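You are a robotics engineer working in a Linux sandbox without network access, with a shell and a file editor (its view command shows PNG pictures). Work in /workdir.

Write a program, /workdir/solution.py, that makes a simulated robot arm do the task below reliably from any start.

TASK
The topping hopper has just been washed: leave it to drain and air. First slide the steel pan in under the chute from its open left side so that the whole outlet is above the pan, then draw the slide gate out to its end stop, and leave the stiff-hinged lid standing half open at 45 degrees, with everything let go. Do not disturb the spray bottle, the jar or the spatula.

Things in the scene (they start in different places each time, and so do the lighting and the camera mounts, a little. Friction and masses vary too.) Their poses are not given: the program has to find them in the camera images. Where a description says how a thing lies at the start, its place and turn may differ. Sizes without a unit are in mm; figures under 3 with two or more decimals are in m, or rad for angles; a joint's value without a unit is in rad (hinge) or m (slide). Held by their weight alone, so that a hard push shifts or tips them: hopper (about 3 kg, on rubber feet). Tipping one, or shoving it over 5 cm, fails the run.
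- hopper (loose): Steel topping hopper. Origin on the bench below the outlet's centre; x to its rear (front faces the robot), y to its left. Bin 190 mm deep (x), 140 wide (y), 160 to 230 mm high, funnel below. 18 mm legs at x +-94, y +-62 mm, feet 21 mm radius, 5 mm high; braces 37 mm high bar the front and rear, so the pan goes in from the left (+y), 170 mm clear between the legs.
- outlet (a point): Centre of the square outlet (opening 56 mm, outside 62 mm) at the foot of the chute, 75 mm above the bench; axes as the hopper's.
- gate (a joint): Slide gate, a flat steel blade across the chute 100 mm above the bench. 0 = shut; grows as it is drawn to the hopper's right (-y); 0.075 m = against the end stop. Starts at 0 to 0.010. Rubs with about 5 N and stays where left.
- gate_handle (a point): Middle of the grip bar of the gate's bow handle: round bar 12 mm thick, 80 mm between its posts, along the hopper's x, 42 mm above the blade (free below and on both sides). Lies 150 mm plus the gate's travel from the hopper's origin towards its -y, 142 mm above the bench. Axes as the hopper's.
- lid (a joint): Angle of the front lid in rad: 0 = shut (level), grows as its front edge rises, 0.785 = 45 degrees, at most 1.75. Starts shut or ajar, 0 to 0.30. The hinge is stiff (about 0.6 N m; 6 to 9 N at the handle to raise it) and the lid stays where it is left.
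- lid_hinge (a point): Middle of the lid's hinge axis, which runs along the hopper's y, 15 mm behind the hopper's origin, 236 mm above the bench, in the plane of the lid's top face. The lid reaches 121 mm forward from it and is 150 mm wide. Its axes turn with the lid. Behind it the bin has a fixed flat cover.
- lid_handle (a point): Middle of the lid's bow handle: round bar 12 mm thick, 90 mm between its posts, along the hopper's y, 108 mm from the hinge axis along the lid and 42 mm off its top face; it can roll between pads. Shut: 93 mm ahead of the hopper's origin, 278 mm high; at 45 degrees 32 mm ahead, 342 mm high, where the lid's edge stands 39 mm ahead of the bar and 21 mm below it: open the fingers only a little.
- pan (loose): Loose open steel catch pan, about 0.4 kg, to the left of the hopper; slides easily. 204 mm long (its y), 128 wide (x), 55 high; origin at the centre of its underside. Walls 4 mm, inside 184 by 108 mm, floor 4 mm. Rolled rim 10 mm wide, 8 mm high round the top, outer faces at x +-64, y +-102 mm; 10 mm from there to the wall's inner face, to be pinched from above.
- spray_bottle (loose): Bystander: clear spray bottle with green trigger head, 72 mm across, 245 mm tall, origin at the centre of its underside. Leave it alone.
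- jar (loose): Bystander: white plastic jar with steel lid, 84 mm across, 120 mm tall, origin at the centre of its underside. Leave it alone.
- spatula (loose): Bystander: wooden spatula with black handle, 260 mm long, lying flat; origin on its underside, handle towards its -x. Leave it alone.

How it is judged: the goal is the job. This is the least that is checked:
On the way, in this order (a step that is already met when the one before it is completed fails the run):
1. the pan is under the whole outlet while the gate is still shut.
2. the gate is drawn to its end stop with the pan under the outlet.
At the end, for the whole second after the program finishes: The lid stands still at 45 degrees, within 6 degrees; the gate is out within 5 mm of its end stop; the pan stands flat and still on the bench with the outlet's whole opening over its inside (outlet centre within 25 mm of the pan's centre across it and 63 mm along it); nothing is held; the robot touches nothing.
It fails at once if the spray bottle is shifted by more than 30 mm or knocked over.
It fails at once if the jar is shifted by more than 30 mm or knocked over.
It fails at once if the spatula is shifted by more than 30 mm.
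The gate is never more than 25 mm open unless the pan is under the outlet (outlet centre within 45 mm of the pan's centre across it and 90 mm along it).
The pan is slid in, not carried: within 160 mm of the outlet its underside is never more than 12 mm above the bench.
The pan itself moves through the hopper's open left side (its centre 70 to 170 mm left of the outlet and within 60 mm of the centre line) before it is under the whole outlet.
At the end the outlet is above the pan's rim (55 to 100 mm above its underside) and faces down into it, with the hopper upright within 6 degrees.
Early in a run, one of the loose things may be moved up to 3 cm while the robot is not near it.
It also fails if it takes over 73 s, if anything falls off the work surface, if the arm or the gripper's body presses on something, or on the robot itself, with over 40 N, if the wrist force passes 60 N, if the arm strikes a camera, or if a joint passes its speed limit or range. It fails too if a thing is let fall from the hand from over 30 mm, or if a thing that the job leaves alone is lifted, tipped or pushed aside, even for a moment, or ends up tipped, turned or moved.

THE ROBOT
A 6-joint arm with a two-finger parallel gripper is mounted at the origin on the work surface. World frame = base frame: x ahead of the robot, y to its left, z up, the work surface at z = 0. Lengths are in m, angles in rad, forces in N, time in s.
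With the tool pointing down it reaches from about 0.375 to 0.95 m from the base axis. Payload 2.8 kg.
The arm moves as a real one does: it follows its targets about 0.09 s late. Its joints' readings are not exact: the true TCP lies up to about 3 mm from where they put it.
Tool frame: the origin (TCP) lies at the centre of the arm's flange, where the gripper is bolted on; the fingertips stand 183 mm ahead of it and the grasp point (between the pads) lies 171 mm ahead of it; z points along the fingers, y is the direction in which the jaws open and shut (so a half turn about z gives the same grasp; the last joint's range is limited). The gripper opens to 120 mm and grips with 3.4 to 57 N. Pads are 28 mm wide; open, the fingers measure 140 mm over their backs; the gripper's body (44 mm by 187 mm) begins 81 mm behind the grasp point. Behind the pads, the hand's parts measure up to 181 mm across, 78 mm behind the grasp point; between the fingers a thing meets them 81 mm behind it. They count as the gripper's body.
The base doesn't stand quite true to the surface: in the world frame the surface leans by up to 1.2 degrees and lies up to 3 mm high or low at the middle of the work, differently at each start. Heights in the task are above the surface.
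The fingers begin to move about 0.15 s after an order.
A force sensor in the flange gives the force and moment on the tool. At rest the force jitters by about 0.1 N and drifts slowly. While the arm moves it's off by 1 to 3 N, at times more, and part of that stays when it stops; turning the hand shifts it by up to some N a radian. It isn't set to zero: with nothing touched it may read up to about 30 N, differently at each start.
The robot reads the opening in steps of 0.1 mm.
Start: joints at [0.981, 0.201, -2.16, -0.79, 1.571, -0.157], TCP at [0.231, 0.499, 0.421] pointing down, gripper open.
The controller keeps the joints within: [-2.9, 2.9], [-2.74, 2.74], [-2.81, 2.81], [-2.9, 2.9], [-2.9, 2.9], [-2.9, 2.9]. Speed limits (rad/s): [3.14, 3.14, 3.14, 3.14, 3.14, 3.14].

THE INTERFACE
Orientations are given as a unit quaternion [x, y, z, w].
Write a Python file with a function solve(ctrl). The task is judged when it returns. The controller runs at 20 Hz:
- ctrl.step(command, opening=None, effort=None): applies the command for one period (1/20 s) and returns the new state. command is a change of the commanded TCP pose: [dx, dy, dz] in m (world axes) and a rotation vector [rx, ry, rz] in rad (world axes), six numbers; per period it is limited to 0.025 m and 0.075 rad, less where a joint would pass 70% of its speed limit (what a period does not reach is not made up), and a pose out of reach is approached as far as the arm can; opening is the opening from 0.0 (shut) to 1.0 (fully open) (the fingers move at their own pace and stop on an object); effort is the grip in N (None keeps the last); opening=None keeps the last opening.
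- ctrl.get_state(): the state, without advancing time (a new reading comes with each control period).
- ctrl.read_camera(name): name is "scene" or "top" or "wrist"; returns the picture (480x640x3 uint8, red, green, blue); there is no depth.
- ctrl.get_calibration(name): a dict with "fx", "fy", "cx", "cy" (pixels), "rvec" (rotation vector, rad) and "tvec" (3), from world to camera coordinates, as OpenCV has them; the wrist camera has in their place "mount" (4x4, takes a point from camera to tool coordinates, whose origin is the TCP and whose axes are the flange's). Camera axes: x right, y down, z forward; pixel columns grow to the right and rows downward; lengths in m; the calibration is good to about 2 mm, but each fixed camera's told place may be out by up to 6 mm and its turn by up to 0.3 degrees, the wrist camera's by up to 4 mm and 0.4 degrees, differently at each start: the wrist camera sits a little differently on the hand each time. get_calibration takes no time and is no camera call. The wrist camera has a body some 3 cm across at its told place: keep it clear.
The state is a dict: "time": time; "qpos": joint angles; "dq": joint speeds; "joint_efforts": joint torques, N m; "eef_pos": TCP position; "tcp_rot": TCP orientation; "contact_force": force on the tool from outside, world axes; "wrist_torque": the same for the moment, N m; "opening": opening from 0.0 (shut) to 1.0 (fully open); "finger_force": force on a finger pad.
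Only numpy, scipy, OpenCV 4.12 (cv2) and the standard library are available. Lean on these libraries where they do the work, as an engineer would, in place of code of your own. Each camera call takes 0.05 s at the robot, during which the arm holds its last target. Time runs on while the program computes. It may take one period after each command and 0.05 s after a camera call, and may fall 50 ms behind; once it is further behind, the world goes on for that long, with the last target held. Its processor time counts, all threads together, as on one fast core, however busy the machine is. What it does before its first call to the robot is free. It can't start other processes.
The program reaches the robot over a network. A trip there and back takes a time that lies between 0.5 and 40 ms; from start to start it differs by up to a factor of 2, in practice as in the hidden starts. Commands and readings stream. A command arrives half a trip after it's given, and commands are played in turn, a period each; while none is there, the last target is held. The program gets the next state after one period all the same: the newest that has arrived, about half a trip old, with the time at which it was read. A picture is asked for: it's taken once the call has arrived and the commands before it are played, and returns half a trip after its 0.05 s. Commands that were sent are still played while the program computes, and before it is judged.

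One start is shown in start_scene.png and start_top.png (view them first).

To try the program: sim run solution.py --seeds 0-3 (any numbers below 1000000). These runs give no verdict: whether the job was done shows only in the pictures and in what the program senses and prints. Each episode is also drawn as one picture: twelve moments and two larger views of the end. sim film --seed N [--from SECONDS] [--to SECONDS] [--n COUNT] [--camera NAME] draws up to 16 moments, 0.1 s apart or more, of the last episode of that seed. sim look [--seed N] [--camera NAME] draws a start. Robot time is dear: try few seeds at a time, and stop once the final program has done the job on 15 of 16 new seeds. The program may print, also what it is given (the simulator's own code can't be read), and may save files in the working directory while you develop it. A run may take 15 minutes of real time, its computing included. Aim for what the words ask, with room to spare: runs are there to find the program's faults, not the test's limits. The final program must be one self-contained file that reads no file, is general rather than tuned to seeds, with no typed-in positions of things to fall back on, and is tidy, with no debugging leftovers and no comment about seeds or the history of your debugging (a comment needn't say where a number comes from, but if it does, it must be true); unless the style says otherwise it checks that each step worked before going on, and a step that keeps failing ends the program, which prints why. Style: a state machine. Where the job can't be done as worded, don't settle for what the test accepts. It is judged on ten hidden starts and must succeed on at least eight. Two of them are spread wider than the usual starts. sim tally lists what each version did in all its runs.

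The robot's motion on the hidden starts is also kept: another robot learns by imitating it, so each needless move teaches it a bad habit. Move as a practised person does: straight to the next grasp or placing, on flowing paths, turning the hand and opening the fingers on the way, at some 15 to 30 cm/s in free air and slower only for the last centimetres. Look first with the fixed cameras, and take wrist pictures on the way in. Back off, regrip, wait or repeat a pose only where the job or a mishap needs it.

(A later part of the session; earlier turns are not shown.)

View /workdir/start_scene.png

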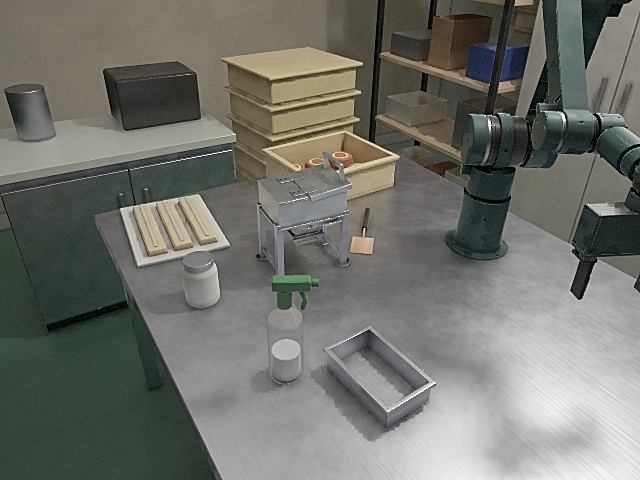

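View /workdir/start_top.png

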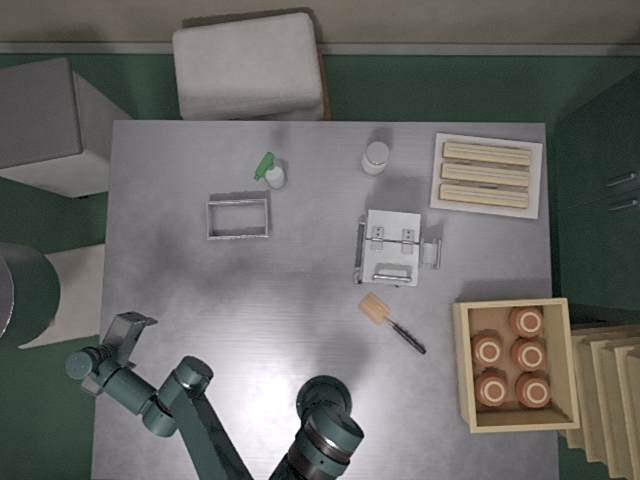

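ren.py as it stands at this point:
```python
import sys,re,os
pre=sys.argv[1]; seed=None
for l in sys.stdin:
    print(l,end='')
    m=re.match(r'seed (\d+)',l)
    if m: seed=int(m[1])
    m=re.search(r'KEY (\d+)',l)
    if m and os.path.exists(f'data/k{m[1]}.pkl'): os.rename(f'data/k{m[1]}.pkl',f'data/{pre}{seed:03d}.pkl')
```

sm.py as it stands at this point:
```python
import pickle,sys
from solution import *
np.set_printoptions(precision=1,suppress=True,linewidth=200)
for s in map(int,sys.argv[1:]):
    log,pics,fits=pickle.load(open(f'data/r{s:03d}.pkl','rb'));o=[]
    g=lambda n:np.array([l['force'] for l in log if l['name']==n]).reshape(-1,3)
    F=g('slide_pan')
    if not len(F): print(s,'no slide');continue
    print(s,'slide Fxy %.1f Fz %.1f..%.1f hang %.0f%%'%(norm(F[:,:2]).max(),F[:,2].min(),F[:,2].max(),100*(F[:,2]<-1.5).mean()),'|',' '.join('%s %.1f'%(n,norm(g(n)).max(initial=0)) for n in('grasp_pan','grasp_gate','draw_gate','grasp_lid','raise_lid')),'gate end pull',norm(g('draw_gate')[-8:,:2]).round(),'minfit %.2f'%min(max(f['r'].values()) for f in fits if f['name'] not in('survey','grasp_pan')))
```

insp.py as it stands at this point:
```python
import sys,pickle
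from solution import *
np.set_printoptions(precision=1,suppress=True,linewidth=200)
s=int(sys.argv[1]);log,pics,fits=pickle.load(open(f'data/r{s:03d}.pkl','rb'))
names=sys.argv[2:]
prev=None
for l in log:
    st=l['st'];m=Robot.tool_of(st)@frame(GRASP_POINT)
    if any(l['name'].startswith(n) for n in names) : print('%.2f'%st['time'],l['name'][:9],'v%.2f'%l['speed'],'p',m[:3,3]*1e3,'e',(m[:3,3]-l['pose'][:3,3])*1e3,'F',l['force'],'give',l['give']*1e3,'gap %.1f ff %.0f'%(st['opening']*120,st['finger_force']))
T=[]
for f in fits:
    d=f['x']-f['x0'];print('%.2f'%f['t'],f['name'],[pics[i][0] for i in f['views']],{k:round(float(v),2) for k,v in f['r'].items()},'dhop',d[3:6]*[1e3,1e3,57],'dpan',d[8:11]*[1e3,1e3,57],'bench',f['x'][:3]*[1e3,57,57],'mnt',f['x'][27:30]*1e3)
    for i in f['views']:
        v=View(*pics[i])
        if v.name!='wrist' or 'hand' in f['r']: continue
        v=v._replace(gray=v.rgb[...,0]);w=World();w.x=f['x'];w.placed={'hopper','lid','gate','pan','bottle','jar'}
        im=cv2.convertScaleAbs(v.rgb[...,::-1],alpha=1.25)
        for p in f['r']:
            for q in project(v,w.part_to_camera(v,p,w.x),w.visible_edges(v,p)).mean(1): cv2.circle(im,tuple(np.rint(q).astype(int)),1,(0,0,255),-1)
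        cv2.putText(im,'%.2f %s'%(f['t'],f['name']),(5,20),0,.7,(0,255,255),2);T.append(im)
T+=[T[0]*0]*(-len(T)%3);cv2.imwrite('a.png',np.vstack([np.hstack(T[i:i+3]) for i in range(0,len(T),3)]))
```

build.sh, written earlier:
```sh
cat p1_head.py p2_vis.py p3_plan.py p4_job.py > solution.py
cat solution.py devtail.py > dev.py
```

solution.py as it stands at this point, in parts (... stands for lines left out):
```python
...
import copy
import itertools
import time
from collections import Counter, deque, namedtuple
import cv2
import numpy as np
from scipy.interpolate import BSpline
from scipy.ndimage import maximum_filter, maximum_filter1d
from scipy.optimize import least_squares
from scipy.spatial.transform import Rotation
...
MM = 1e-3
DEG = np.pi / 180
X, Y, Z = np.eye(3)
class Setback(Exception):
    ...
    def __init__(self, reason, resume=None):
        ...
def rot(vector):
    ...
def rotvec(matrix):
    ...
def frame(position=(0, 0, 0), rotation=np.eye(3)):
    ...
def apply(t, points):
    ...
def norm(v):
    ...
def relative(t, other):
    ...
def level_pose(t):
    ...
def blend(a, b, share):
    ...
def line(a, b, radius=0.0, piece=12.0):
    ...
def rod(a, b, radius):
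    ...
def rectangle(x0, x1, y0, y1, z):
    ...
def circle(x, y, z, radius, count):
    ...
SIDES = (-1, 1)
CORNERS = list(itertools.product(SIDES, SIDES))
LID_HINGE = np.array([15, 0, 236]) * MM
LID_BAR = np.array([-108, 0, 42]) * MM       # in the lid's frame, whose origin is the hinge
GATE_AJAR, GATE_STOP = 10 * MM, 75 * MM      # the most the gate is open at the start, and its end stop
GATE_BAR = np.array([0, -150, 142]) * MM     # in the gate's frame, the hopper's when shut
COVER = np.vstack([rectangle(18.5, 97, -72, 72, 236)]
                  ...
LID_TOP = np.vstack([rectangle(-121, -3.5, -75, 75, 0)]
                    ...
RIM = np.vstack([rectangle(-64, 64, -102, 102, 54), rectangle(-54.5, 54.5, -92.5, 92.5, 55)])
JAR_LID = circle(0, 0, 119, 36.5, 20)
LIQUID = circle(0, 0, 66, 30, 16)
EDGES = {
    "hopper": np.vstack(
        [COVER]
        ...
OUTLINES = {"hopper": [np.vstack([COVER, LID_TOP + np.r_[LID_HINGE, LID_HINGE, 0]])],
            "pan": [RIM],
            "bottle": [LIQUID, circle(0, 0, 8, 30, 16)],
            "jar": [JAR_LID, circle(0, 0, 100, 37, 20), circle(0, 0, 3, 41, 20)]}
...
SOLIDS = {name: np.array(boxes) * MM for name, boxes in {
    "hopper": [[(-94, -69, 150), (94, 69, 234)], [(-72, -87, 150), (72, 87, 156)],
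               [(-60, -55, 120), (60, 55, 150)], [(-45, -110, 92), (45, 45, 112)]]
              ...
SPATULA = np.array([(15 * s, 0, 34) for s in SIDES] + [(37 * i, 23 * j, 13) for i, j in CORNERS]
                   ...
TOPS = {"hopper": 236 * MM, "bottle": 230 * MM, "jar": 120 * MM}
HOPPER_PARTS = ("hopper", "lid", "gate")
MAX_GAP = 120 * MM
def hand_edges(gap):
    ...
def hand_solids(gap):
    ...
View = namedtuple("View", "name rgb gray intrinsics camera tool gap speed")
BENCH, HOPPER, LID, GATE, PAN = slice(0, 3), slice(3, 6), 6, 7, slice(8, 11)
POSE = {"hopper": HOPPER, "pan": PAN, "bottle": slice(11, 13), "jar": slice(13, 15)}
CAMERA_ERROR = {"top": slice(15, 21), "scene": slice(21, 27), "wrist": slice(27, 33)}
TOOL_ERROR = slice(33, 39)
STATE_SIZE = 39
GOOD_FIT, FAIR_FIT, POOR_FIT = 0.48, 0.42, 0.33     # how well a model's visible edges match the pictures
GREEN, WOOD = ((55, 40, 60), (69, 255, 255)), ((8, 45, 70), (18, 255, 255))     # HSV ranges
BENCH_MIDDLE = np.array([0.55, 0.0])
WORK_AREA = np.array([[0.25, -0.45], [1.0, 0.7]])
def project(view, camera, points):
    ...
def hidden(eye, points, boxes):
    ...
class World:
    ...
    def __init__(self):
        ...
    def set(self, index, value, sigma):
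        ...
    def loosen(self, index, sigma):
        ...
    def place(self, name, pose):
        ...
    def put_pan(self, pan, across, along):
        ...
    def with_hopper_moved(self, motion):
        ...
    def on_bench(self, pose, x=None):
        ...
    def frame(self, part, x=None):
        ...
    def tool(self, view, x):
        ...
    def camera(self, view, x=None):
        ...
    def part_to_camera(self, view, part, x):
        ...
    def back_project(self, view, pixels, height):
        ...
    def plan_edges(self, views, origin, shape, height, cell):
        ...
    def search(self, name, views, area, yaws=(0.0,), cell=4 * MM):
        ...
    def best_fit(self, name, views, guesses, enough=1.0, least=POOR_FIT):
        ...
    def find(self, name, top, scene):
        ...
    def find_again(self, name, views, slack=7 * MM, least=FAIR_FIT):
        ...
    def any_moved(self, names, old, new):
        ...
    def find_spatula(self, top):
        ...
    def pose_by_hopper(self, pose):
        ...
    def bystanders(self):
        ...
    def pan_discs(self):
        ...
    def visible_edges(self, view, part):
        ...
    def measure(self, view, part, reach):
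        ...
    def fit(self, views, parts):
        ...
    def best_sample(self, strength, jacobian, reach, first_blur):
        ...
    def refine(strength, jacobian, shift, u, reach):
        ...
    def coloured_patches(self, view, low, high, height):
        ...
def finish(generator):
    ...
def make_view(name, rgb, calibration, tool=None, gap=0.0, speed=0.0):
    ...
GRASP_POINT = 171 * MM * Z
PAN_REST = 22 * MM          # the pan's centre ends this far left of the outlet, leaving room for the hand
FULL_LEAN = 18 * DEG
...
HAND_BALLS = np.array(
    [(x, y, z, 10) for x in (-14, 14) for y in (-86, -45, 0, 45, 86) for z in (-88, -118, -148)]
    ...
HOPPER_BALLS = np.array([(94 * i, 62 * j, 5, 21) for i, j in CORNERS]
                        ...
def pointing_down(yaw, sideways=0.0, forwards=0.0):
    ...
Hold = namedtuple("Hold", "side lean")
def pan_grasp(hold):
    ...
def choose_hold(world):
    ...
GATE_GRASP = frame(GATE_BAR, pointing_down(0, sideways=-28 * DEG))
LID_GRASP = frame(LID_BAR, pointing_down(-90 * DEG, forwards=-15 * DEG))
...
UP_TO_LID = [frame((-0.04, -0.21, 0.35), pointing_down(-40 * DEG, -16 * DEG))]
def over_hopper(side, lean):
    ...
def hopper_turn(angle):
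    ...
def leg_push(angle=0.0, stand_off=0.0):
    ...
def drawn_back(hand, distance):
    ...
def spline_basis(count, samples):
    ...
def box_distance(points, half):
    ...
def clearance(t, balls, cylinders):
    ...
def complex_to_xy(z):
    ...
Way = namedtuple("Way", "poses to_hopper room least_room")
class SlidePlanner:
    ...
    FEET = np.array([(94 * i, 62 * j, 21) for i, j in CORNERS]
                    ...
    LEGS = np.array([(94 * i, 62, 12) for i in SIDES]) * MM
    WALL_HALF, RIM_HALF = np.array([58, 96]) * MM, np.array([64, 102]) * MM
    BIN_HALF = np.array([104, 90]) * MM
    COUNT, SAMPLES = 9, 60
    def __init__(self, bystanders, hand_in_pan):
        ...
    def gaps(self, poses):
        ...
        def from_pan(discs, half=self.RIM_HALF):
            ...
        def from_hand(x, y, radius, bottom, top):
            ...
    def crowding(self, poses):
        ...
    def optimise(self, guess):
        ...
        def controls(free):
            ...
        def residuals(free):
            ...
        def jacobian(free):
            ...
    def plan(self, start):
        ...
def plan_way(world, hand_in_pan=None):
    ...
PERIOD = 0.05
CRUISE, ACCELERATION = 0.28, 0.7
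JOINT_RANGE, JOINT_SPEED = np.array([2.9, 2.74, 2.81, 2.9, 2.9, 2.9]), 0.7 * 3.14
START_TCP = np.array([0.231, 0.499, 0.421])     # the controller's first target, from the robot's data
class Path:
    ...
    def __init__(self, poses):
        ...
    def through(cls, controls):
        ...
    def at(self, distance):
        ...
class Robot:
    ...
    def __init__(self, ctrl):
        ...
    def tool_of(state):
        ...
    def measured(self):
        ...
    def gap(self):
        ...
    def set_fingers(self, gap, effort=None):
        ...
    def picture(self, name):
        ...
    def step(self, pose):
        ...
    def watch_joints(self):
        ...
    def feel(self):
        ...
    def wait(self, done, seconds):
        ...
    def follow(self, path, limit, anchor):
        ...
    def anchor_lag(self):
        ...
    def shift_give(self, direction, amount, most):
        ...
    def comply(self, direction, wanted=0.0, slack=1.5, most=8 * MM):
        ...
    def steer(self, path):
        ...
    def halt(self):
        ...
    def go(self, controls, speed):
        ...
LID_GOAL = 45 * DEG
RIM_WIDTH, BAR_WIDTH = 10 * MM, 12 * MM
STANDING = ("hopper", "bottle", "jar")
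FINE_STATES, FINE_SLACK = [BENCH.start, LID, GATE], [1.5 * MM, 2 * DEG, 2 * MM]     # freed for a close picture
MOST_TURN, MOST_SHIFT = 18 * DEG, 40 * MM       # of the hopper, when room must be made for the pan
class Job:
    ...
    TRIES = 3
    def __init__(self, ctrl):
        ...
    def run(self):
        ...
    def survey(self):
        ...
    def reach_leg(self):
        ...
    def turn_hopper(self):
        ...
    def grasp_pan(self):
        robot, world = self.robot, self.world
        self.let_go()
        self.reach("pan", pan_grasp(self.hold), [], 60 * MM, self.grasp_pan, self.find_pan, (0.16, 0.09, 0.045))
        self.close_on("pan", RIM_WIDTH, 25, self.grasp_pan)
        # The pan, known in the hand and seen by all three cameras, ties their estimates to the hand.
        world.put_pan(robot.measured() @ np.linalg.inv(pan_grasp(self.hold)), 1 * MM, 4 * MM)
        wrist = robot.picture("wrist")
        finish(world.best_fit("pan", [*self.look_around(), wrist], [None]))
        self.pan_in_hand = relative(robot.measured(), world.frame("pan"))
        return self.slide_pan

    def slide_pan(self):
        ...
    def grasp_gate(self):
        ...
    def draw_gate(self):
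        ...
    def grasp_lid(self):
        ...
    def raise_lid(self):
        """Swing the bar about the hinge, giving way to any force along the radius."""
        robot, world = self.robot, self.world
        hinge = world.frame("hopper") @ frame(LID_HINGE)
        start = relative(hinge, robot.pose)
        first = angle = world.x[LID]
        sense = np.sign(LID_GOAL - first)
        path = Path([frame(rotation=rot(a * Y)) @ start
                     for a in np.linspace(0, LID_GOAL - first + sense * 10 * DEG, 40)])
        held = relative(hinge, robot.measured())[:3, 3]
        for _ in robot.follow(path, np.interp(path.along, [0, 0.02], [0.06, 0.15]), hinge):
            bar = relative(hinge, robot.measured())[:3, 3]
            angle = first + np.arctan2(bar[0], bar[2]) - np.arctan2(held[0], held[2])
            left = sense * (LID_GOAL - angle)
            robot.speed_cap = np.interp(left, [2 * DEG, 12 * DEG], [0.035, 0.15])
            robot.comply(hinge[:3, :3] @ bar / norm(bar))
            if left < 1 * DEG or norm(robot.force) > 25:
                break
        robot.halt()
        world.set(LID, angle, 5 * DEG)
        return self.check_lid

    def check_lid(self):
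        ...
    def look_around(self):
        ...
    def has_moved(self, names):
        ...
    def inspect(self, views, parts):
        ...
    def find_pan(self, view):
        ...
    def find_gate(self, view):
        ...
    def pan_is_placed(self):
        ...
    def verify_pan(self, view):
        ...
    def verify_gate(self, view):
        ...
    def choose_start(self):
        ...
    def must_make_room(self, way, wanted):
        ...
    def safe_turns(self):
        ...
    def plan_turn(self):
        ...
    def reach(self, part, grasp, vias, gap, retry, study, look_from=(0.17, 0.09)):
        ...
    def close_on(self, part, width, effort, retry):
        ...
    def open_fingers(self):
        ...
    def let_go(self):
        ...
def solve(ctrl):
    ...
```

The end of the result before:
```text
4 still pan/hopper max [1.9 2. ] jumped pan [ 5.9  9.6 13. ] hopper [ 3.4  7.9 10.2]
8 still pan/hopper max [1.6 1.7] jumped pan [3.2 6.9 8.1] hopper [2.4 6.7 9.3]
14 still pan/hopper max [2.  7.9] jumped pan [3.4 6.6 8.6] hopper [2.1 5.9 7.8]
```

```bash
cd /workdir && sed -i 's/np.linalg.inv(pan_grasp(self.hold)), 1 \* MM, 4 \* MM)/np.linalg.inv(pan_grasp(self.hold)), 1 * MM, 8 * MM)/' p4_job.py && sh build.sh && awk 'length>120' solution.py; python3 - <<'E'
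p=open('/workdir/dev.py').read()
p=p.replace("fits=[]\n","""fits=[];cnt=[0,0];fg=j.find_gate
    def find_gate(v):
        r=yield from fg(v); cnt[0]+=1
        if cnt[0]==2: j.world.x[7]-=.026
        return r
    j.find_gate=find_gate
    ins=j.inspect
    def inspect(v,parts):
        r=yield from ins(v,parts)
        if p.name=='grasp_lid':
            cnt[1]+=1
            if cnt[1]==3: j.world.x[3]+=.017
        return r
    j.inspect=inspect
""")
open('/workdir/fault.py','w').write(p)
E
sim run fault.py --seeds 202 2>&1 | python3 ren.py f; cp data/f202.pkl data/r804.pkl; OPENBLAS_NUM_THREADS=1 python3 sm.py 804;  OPENBLAS_NUM_THREADS=1 python3 insp.py 804 grasp_pan | awk '$1>1.6 && $1<4.2' | cut -c1-150
```

```text
seed 202: ran (27.08 s, 1.32 s of it while the program computed)
  peaks (forces smoothed over 0.04 s; joint_speed as a share of its limit): {'wrist_N': 24.73, 'joint_speed': 0.49}
  printed:
       0.00 survey     hop [0. 0.] 0.0 z0.0 lid 8.6 gate 5.0 pan [0. 0. 0.] by [0. 0. 0. 0.] gap 120.0
       0.72 grasp_pan  hop [659.1  14.6] 0.5 z-1.1 lid 4.3 gate -1.2 pan [-148.9  233.5   13.3] by [  93.8  168.3  153.6 -138.6] gap 120.0
       4.58 slide_pan  hop [658.   13.7] 0.5 z-0.1 lid 4.3 gate -2.3 pan [-174.5  247.    12.8] by [  93.9  168.5  153.4 -138.8] gap 10.8
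       7.78 grasp_gate hop [658.   13.7] 0.5 z-0.1 lid 4.3 gate -2.3 pan [ 1.4 25.   0.2] by [  93.9  168.5  153.4 -138.8] gap 10.8
    13.3 s, grasp_gate: the hand touched something on its way to the gate
      13.53 grasp_gate hop [656.4  14.7] -0.1 z-0.2 lid 4.1 gate -18.2 pan [ 3.1 23.7  1.1] by [  93.5  168.5  156.4 -138. ] gap 46.0
      15.45 draw_gate  hop [655.3  16.4] -0.1 z-1.4 lid 4.2 gate 4.9 pan [ 4.2 22.   1.2] by [  94.5  166.9  157.5 -139.7] gap 11.4
      16.80 grasp_lid  hop [655.3  16.4] -0.1 z-1.4 lid 4.2 gate 73.5 pan [ 4.2 22.   1.2] by [  94.5  166.9  157.5 -139.7] gap 11.4
    21.0 s, grasp_lid: the hand touched something on its way to the lid
      21.15 grasp_lid  hop [658.6  15.1] -0.6 z-1.8 lid 4.0 gate 74.6 pan [ 0.7 23.3  1.7] by [  89.4  168.1  155.4 -137.6] gap 34.0
      23.01 raise_lid  hop [657.6  16.8] -0.2 z-1.6 lid 0.4 gate 74.6 pan [ 1.9 21.7  1.2] by [  91.6  165.9  155.2 -140.3] gap 11.3
      24.71 check_lid  hop [657.6  16.8] -0.2 z-1.6 lid 44.2 gate 74.6 pan [ 1.9 21.7  1.2] by [  91.6  165.9  155.2 -140.3] gap 11.3
    Done: pan 1 mm across and 23 mm along from the outlet, gate at 76.0 mm, lid at 43.8 degrees.
    KEY 13217798
seed 202 drawn, picture: /workdir/pics/film_67_202.png
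1 run
804 slide Fxy 4.7 Fz -3.3..15.1 hang 12% | grasp_pan 3.7 grasp_gate 11.0 draw_gate 8.9 grasp_lid 23.9 raise_lid 13.1 gate end pull [7. 6. 6. 6. 5. 6. 6. 9.] minfit 0.33
1.62 grasp_pan v0.25 p [347.3 393.1 184.3] e [-6.5 13.5 12.5] F [-1.2 -0.3  0.1] give [0. 0. 0.] gap 60.0 ff 0
1.68 grasp_pan v0.23 p [355.7 384.9 177.9] e [-5.9 13.  11.9] F [ 0.3  1.3 -2.5] give [0. 0. 0.] gap 60.0 ff 0
1.79 grasp_pan v0.22 p [368.1 368.8 163.3] e [-0.8  4.2  3.1] F [ 0.6 -0.3 -1.5] give [0. 0. 0.] gap 60.0 ff 0
1.84 grasp_pan v0.21 p [371.3 367.7 163.2] e [-4.3  9.8  8.5] F [ 0.3 -1.7 -3.3] give [0. 0. 0.] gap 60.0 ff 0
1.89 grasp_pan v0.19 p [379.8 364.7 162.6] e [-2.1 13.1 13.3] F [-2.5  0.5  2.4] give [0. 0. 0.] gap 60.0 ff 0
1.94 grasp_pan v0.18 p [385.1 358.1 156.1] e [-2.4 12.3 12.3] F [1.4 0.1 2.2] give [0. 0. 0.] gap 60.0 ff 0
1.99 grasp_pan v0.17 p [389.6 351.7 149. ] e [-3.6 11.2 10.4] F [-0.   0.6  0.5] give [0. 0. 0.] gap 60.0 ff 0
2.04 grasp_pan v0.16 p [395.3 346.1 143.3] e [-2.8 10.5 10.1] F [-1.2  0.1 -1.5] give [0. 0. 0.] gap 60.0 ff 0
2.09 grasp_pan v0.15 p [400.5 341.4 137.9] e [-1.9 10.3 10.1] F [0.2 0.  0.2] give [0. 0. 0.] gap 60.0 ff 0
2.20 grasp_pan v0.14 p [407.1 332.3 125.5] e [1.1 5.  3.4] F [ 0.4  0.5 -0.3] give [0. 0. 0.] gap 60.0 ff 0
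2.25 grasp_pan v0.14 p [408.4 331.7 124.2] e [-0.5  7.8  7.7] F [ 1.6 -2.1 -2.5] give [0. 0. 0.] gap 60.0 ff 0
2.30 grasp_pan v0.13 p [412.6 330.6 122.1] e [ 1.1  9.8 11.1] F [-1.5  0.3  1.2] give [0. 0. 0.] gap 60.0 ff 0
2.35 grasp_pan v0.12 p [414.8 327.  116.1] e [ 0.9  9.  10.3] F [0.3 2.8 1.3] give [0. 0. 0.] gap 60.0 ff 0
2.40 grasp_pan v0.11 p [416.6 323.9 110.1] e [0.4 8.6 9.1] F [ 1.2 -0.4  0.2] give [0. 0. 0.] gap 60.0 ff 0
2.45 grasp_pan v0.11 p [419.  321.  105.1] e [0.7 8.3 8.6] F [-1.6  0.2 -1.3] give [0. 0. 0.] gap 60.0 ff 0
2.50 grasp_pan v0.10 p [421.3 318.5 100.4] e [1.  8.1 8.3] F [ 0.7 -0.8 -0.2] give [0. 0. 0.] gap 60.0 ff 0
2.61 grasp_pan v0.09 p [424.1 313.1  91.4] e [2.3 5.1 3.4] F [-0.3 -0.3  0.8] give [0. 0. 0.] gap 60.0 ff 0
2.66 grasp_pan v0.08 p [424.5 312.3  90.4] e [1.1 6.4 6.1] F [ 0.9 -1.  -1.6] give [0. 0. 0.] gap 60.0 ff 0
2.71 grasp_pan v0.06 p [426.2 310.7  88.3] e [1.5 6.7 7.2] F [-0.4 -0.5  1.4] give [0. 0. 0.] gap 60.0 ff 0
2.76 grasp_pan v0.04 p [426.5 307.4  83.8] e [0.7 4.7 5.1] F [1.2 0.6 2.3] give [0. 0. 0.] gap 60.0 ff 0
2.81 grasp_pan v0.00 p [426.3 305.   80. ] e [-0.   3.2  2.9] F [-1.1  0.2 -0.2] give [0. 0. 0.] gap 60.0 ff 0
2.86 grasp_pan v0.00 p [426.5 303.4  77.8] e [0.1 1.6 0.8] F [-1.3 -0.4 -0.4] give [0. 0. 0.] gap 60.0 ff 0
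2.91 grasp_pan v0.00 p [425.9 302.8  77.2] e [ 3.1 -0.7  0.2] F [-0.3  0.2 -0.4] give [0. 0. 0.] gap 60.0 ff 0
2.96 grasp_pan v0.00 p [424.7 303.1  77.4] e [ 5.4 -2.3  0.4] F [-0.  -0.7 -1.4] give [0. 0. 0.] gap 60.0 ff 0
3.01 grasp_pan v0.00 p [421.2 304.2  76.1] e [ 5.4 -3.1 -0.9] F [ 0.9 -0.1  1.4] give [0. 0. 0.] gap 60.0 ff 0
3.06 grasp_pan v0.00 p [416.5 305.6  75.1] e [ 4.4 -3.5 -1.8] F [ 0.3 -0.5  0. ] give [0. 0. 0.] gap 60.0 ff 0
3.11 grasp_pan v0.00 p [412.7 307.7  75.3] e [ 4.  -3.2 -1.7] F [ 0.1 -0.3 -1. ] give [0. 0. 0.] gap 60.0 ff 0
3.16 grasp_pan v0.00 p [408.9 310.   75.7] e [ 3.7 -2.6 -1.2] F [ 0.2 -0.1 -0.6] give [0. 0. 0.] gap 60.0 ff 0
3.21 grasp_pan v0.03 p [405.6 312.2  76.2] e [ 2.4 -1.6 -0.7] F [ 0.4 -0.6  0.7] give [0. 0. 0.] gap 60.0 ff 0
3.26 grasp_pan v0.07 p [403.7 313.7  76.7] e [1.1 0.2 1.1] F [-1.5  0.1  0.3] give [0. 0. 0.] gap 60.0 ff 0
3.31 grasp_pan v0.07 p [402.9 313.7  75.9] e [-0.3  1.4  3.3] F [-0.5  0.3  0.3] give [0. 0. 0.] gap 60.0 ff 0
3.36 grasp_pan v0.07 p [403.4 313.4  75.1] e [-0.7  2.4  5.2] F [ 0.5  0.9 -0.2] give [0. 0. 0.] gap 60.0 ff 0
3.41 grasp_pan v0.06 p [403.2 313.7  72.5] e [-1.8  4.   5.3] F [ 1.5 -0.3  1.2] give [0. 0. 0.] gap 60.0 ff 0
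3.46 grasp_pan v0.06 p [403.2 312.2  69. ] e [-2.7  3.8  4.2] F [-0.3  1.3  0.3] give [0. 0. 0.] gap 60.0 ff 0
3.51 grasp_pan v0.05 p [404.2 310.4  65.9] e [-2.8  3.3  3.4] F [-0.4  1.3 -0.3] give [0. 0. 0.] gap 60.0 ff 0
3.56 grasp_pan v0.05 p [404.9 308.6  62.9] e [-3.   2.7  2.6] F [-0.2 -0.2  0.4] give [0. 0. 0.] gap 60.0 ff 0
3.61 grasp_pan v0.05 p [405.7 306.8  60.3] e [-3.1  1.9  2. ] F [ 0.  -1.1  0.4] give [0. 0. 0.] gap 60.0 ff 0
3.66 grasp_pan v0.05 p [406.6 305.1  58. ] e [-3.1  1.3  1.7] F [ 0.2 -0.1  0.2] give [0. 0. 0.] gap 60.0 ff 0
3.71 grasp_pan v0.04 p [407.4 303.3  55.7] e [-3.2  0.7  1.5] F [-0.1  0.6 -1.2] give [0. 0. 0.] gap 60.0 ff 0
3.76 grasp_pan v0.00 p [408.  301.7  53.5] e [-3.3 -0.1  0.7] F [0.3 0.7 0.5] give [0. 0. 0.] gap 60.0 ff 0
3.81 grasp_pan v0.00 p [408.2 300.3  51.6] e [-3.2 -1.5 -1. ] F [-0.3 -0.1 -0.4] give [0. 0. 0.] gap 60.0 ff 0
3.86 grasp_pan v0.00 p [408.6 300.2  51.2] e [-2.8 -1.6 -1.4] F [-0.2 -0.4 -1.2] give [0. 0. 0.] gap 60.0 ff 0
3.91 grasp_pan v0.00 p [409.5 300.9  52. ] e [-1.8 -0.8 -0.7] F [-0.5  0.2 -1. ] give [0. 0. 0.] gap 60.0 ff 0
3.96 grasp_pan v0.00 p [410.1 301.4  52.2] e [-1.3 -0.3 -0.4] F [ 0.2 -0.6  0.5] give [0. 0. 0.] gap 55.3 ff 0
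4.01 grasp_pan v0.00 p [410.1 301.4  52.2] e [-1.2 -0.3 -0.4] F [ 0.1 -0.3  1. ] give [0. 0. 0.] gap 44.4 ff 0
4.06 grasp_pan v0.00 p [410.3 301.6  52.3] e [-1.  -0.1 -0.3] F [-0.5 -0.8  0.6] give [0. 0. 0.] gap 31.3 ff 0
4.11 grasp_pan v0.00 p [410.4 301.7  52.4] e [-0.9 -0.  -0.2] F [-0.3 -0.3  0.7] give [0. 0. 0.] gap 17.5 ff 0
4.16 grasp_pan v0.00 p [410.5 301.8  52.4] e [-0.8  0.  -0.2] F [-0.1 -0.3  0.4] give [0. 0. 0.] gap 10.8 ff 25
1.84 grasp_pan ['wrist'] {'pan': 0.46} dhop [0.3 0.  0. ] dpan [ 0.9 -0.8 -0.4] bench [-0.5 -0.2  0.4] mnt [ 2.  -2.2 -2.6]
1.89 grasp_pan ['wrist'] {'pan': 0.33} dhop [-0.   0.3  0. ] dpan [-0.2 -1.8 -2.3] bench [ 0.5 -0.3  0.4] mnt [ 1.9 -2.1 -2.5]
2.30 grasp_pan ['wrist'] {'pan': 0.49} dhop [0.1 0.1 0. ] dpan [-1.1 -0.4 -0.2] bench [-0.7 -0.2  0.4] mnt [ 2.  -2.2 -2.6]
2.35 grasp_pan ['wrist'] {'pan': 0.49} dhop [0.1 0.2 0. ] dpan [ 3.7 -2.7 -0.2] bench [-0.6 -0.2  0.4] mnt [ 2.  -2.2 -2.6]
2.45 grasp_pan ['wrist'] {'pan': 0.28} dhop [0.  0.4 0. ] dpan [ 3.6 -4.1 -1.9] bench [ 0.6 -0.2  0.4] mnt [ 1.9 -2.1 -2.6]
2.66 grasp_pan ['wrist'] {'pan': 0.3} dhop [ 0.  -0.1 -0. ] dpan [-13.6   6.7   0.2] bench [-2.  -0.2  0.4] mnt [ 1.9 -2.3 -2.6]
2.76 grasp_pan ['wrist'] {'pan': 0.46} dhop [ 0.1 -0.1 -0. ] dpan [ 0.7 -1.7 -0.1] bench [-0.7 -0.2  0.4] mnt [ 2.  -2.2 -2.6]
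2.81 grasp_pan ['wrist'] {'pan': 0.34} dhop [-0.  -0.1 -0. ] dpan [  4.7 -20.3   0.1] bench [-0.3 -0.2  0.4] mnt [ 2.  -2.1 -2.6]
```

```bash
cd /workdir && sed -i 's/if left < 1 \* DEG or/if left < 0.4 * DEG or/' p4_job.py && sh build.sh && md5sum solution.py && sim run solution.py --seeds 300-303
```

```text
2905bf7c1a1fc47f77a771688d39eed8  solution.py
seed 300: ran (22.67 s, 0.71 s of it while the program computed)
  peaks (forces smoothed over 0.04 s; joint_speed as a share of its limit): {'wrist_N': 15.38, 'joint_speed': 0.56}
  printed:
    Done: pan 2 mm across and 29 mm along from the outlet, gate at 75.0 mm, lid at 45.6 degrees.
seed 301: ran (22.35 s, 0.76 s of it while the program computed)
  peaks (forces smoothed over 0.04 s; joint_speed as a share of its limit): {'wrist_N': 21.54, 'joint_speed': 0.61}
  printed:
    Done: pan -0 mm across and 25 mm along from the outlet, gate at 75.5 mm, lid at 44.3 degrees.
seed 302: ran (21.22 s, 0.75 s of it while the program computed)
  peaks (forces smoothed over 0.04 s; joint_speed as a share of its limit): {'wrist_N': 14.45, 'joint_speed': 0.5}
  printed:
    Done: pan 1 mm across and 22 mm along from the outlet, gate at 74.1 mm, lid at 45.9 degrees.
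seed 303: ran (21.04 s, 0.71 s of it while the program computed)
  peaks (forces smoothed over 0.04 s; joint_speed as a share of its limit): {'wrist_N': 11.16, 'joint_speed': 0.48}
  printed:
    Done: pan -1 mm across and 24 mm along from the outlet, gate at 76.1 mm, lid at 44.9 degrees.
seed 300 drawn, picture: /workdir/pics/film_71_300.png
seed 301 drawn, picture: /workdir/pics/film_71_301.png
seed 302 drawn, picture: /workdir/pics/film_71_302.png
seed 303 drawn, picture: /workdir/pics/film_71_303.png
4 run
```

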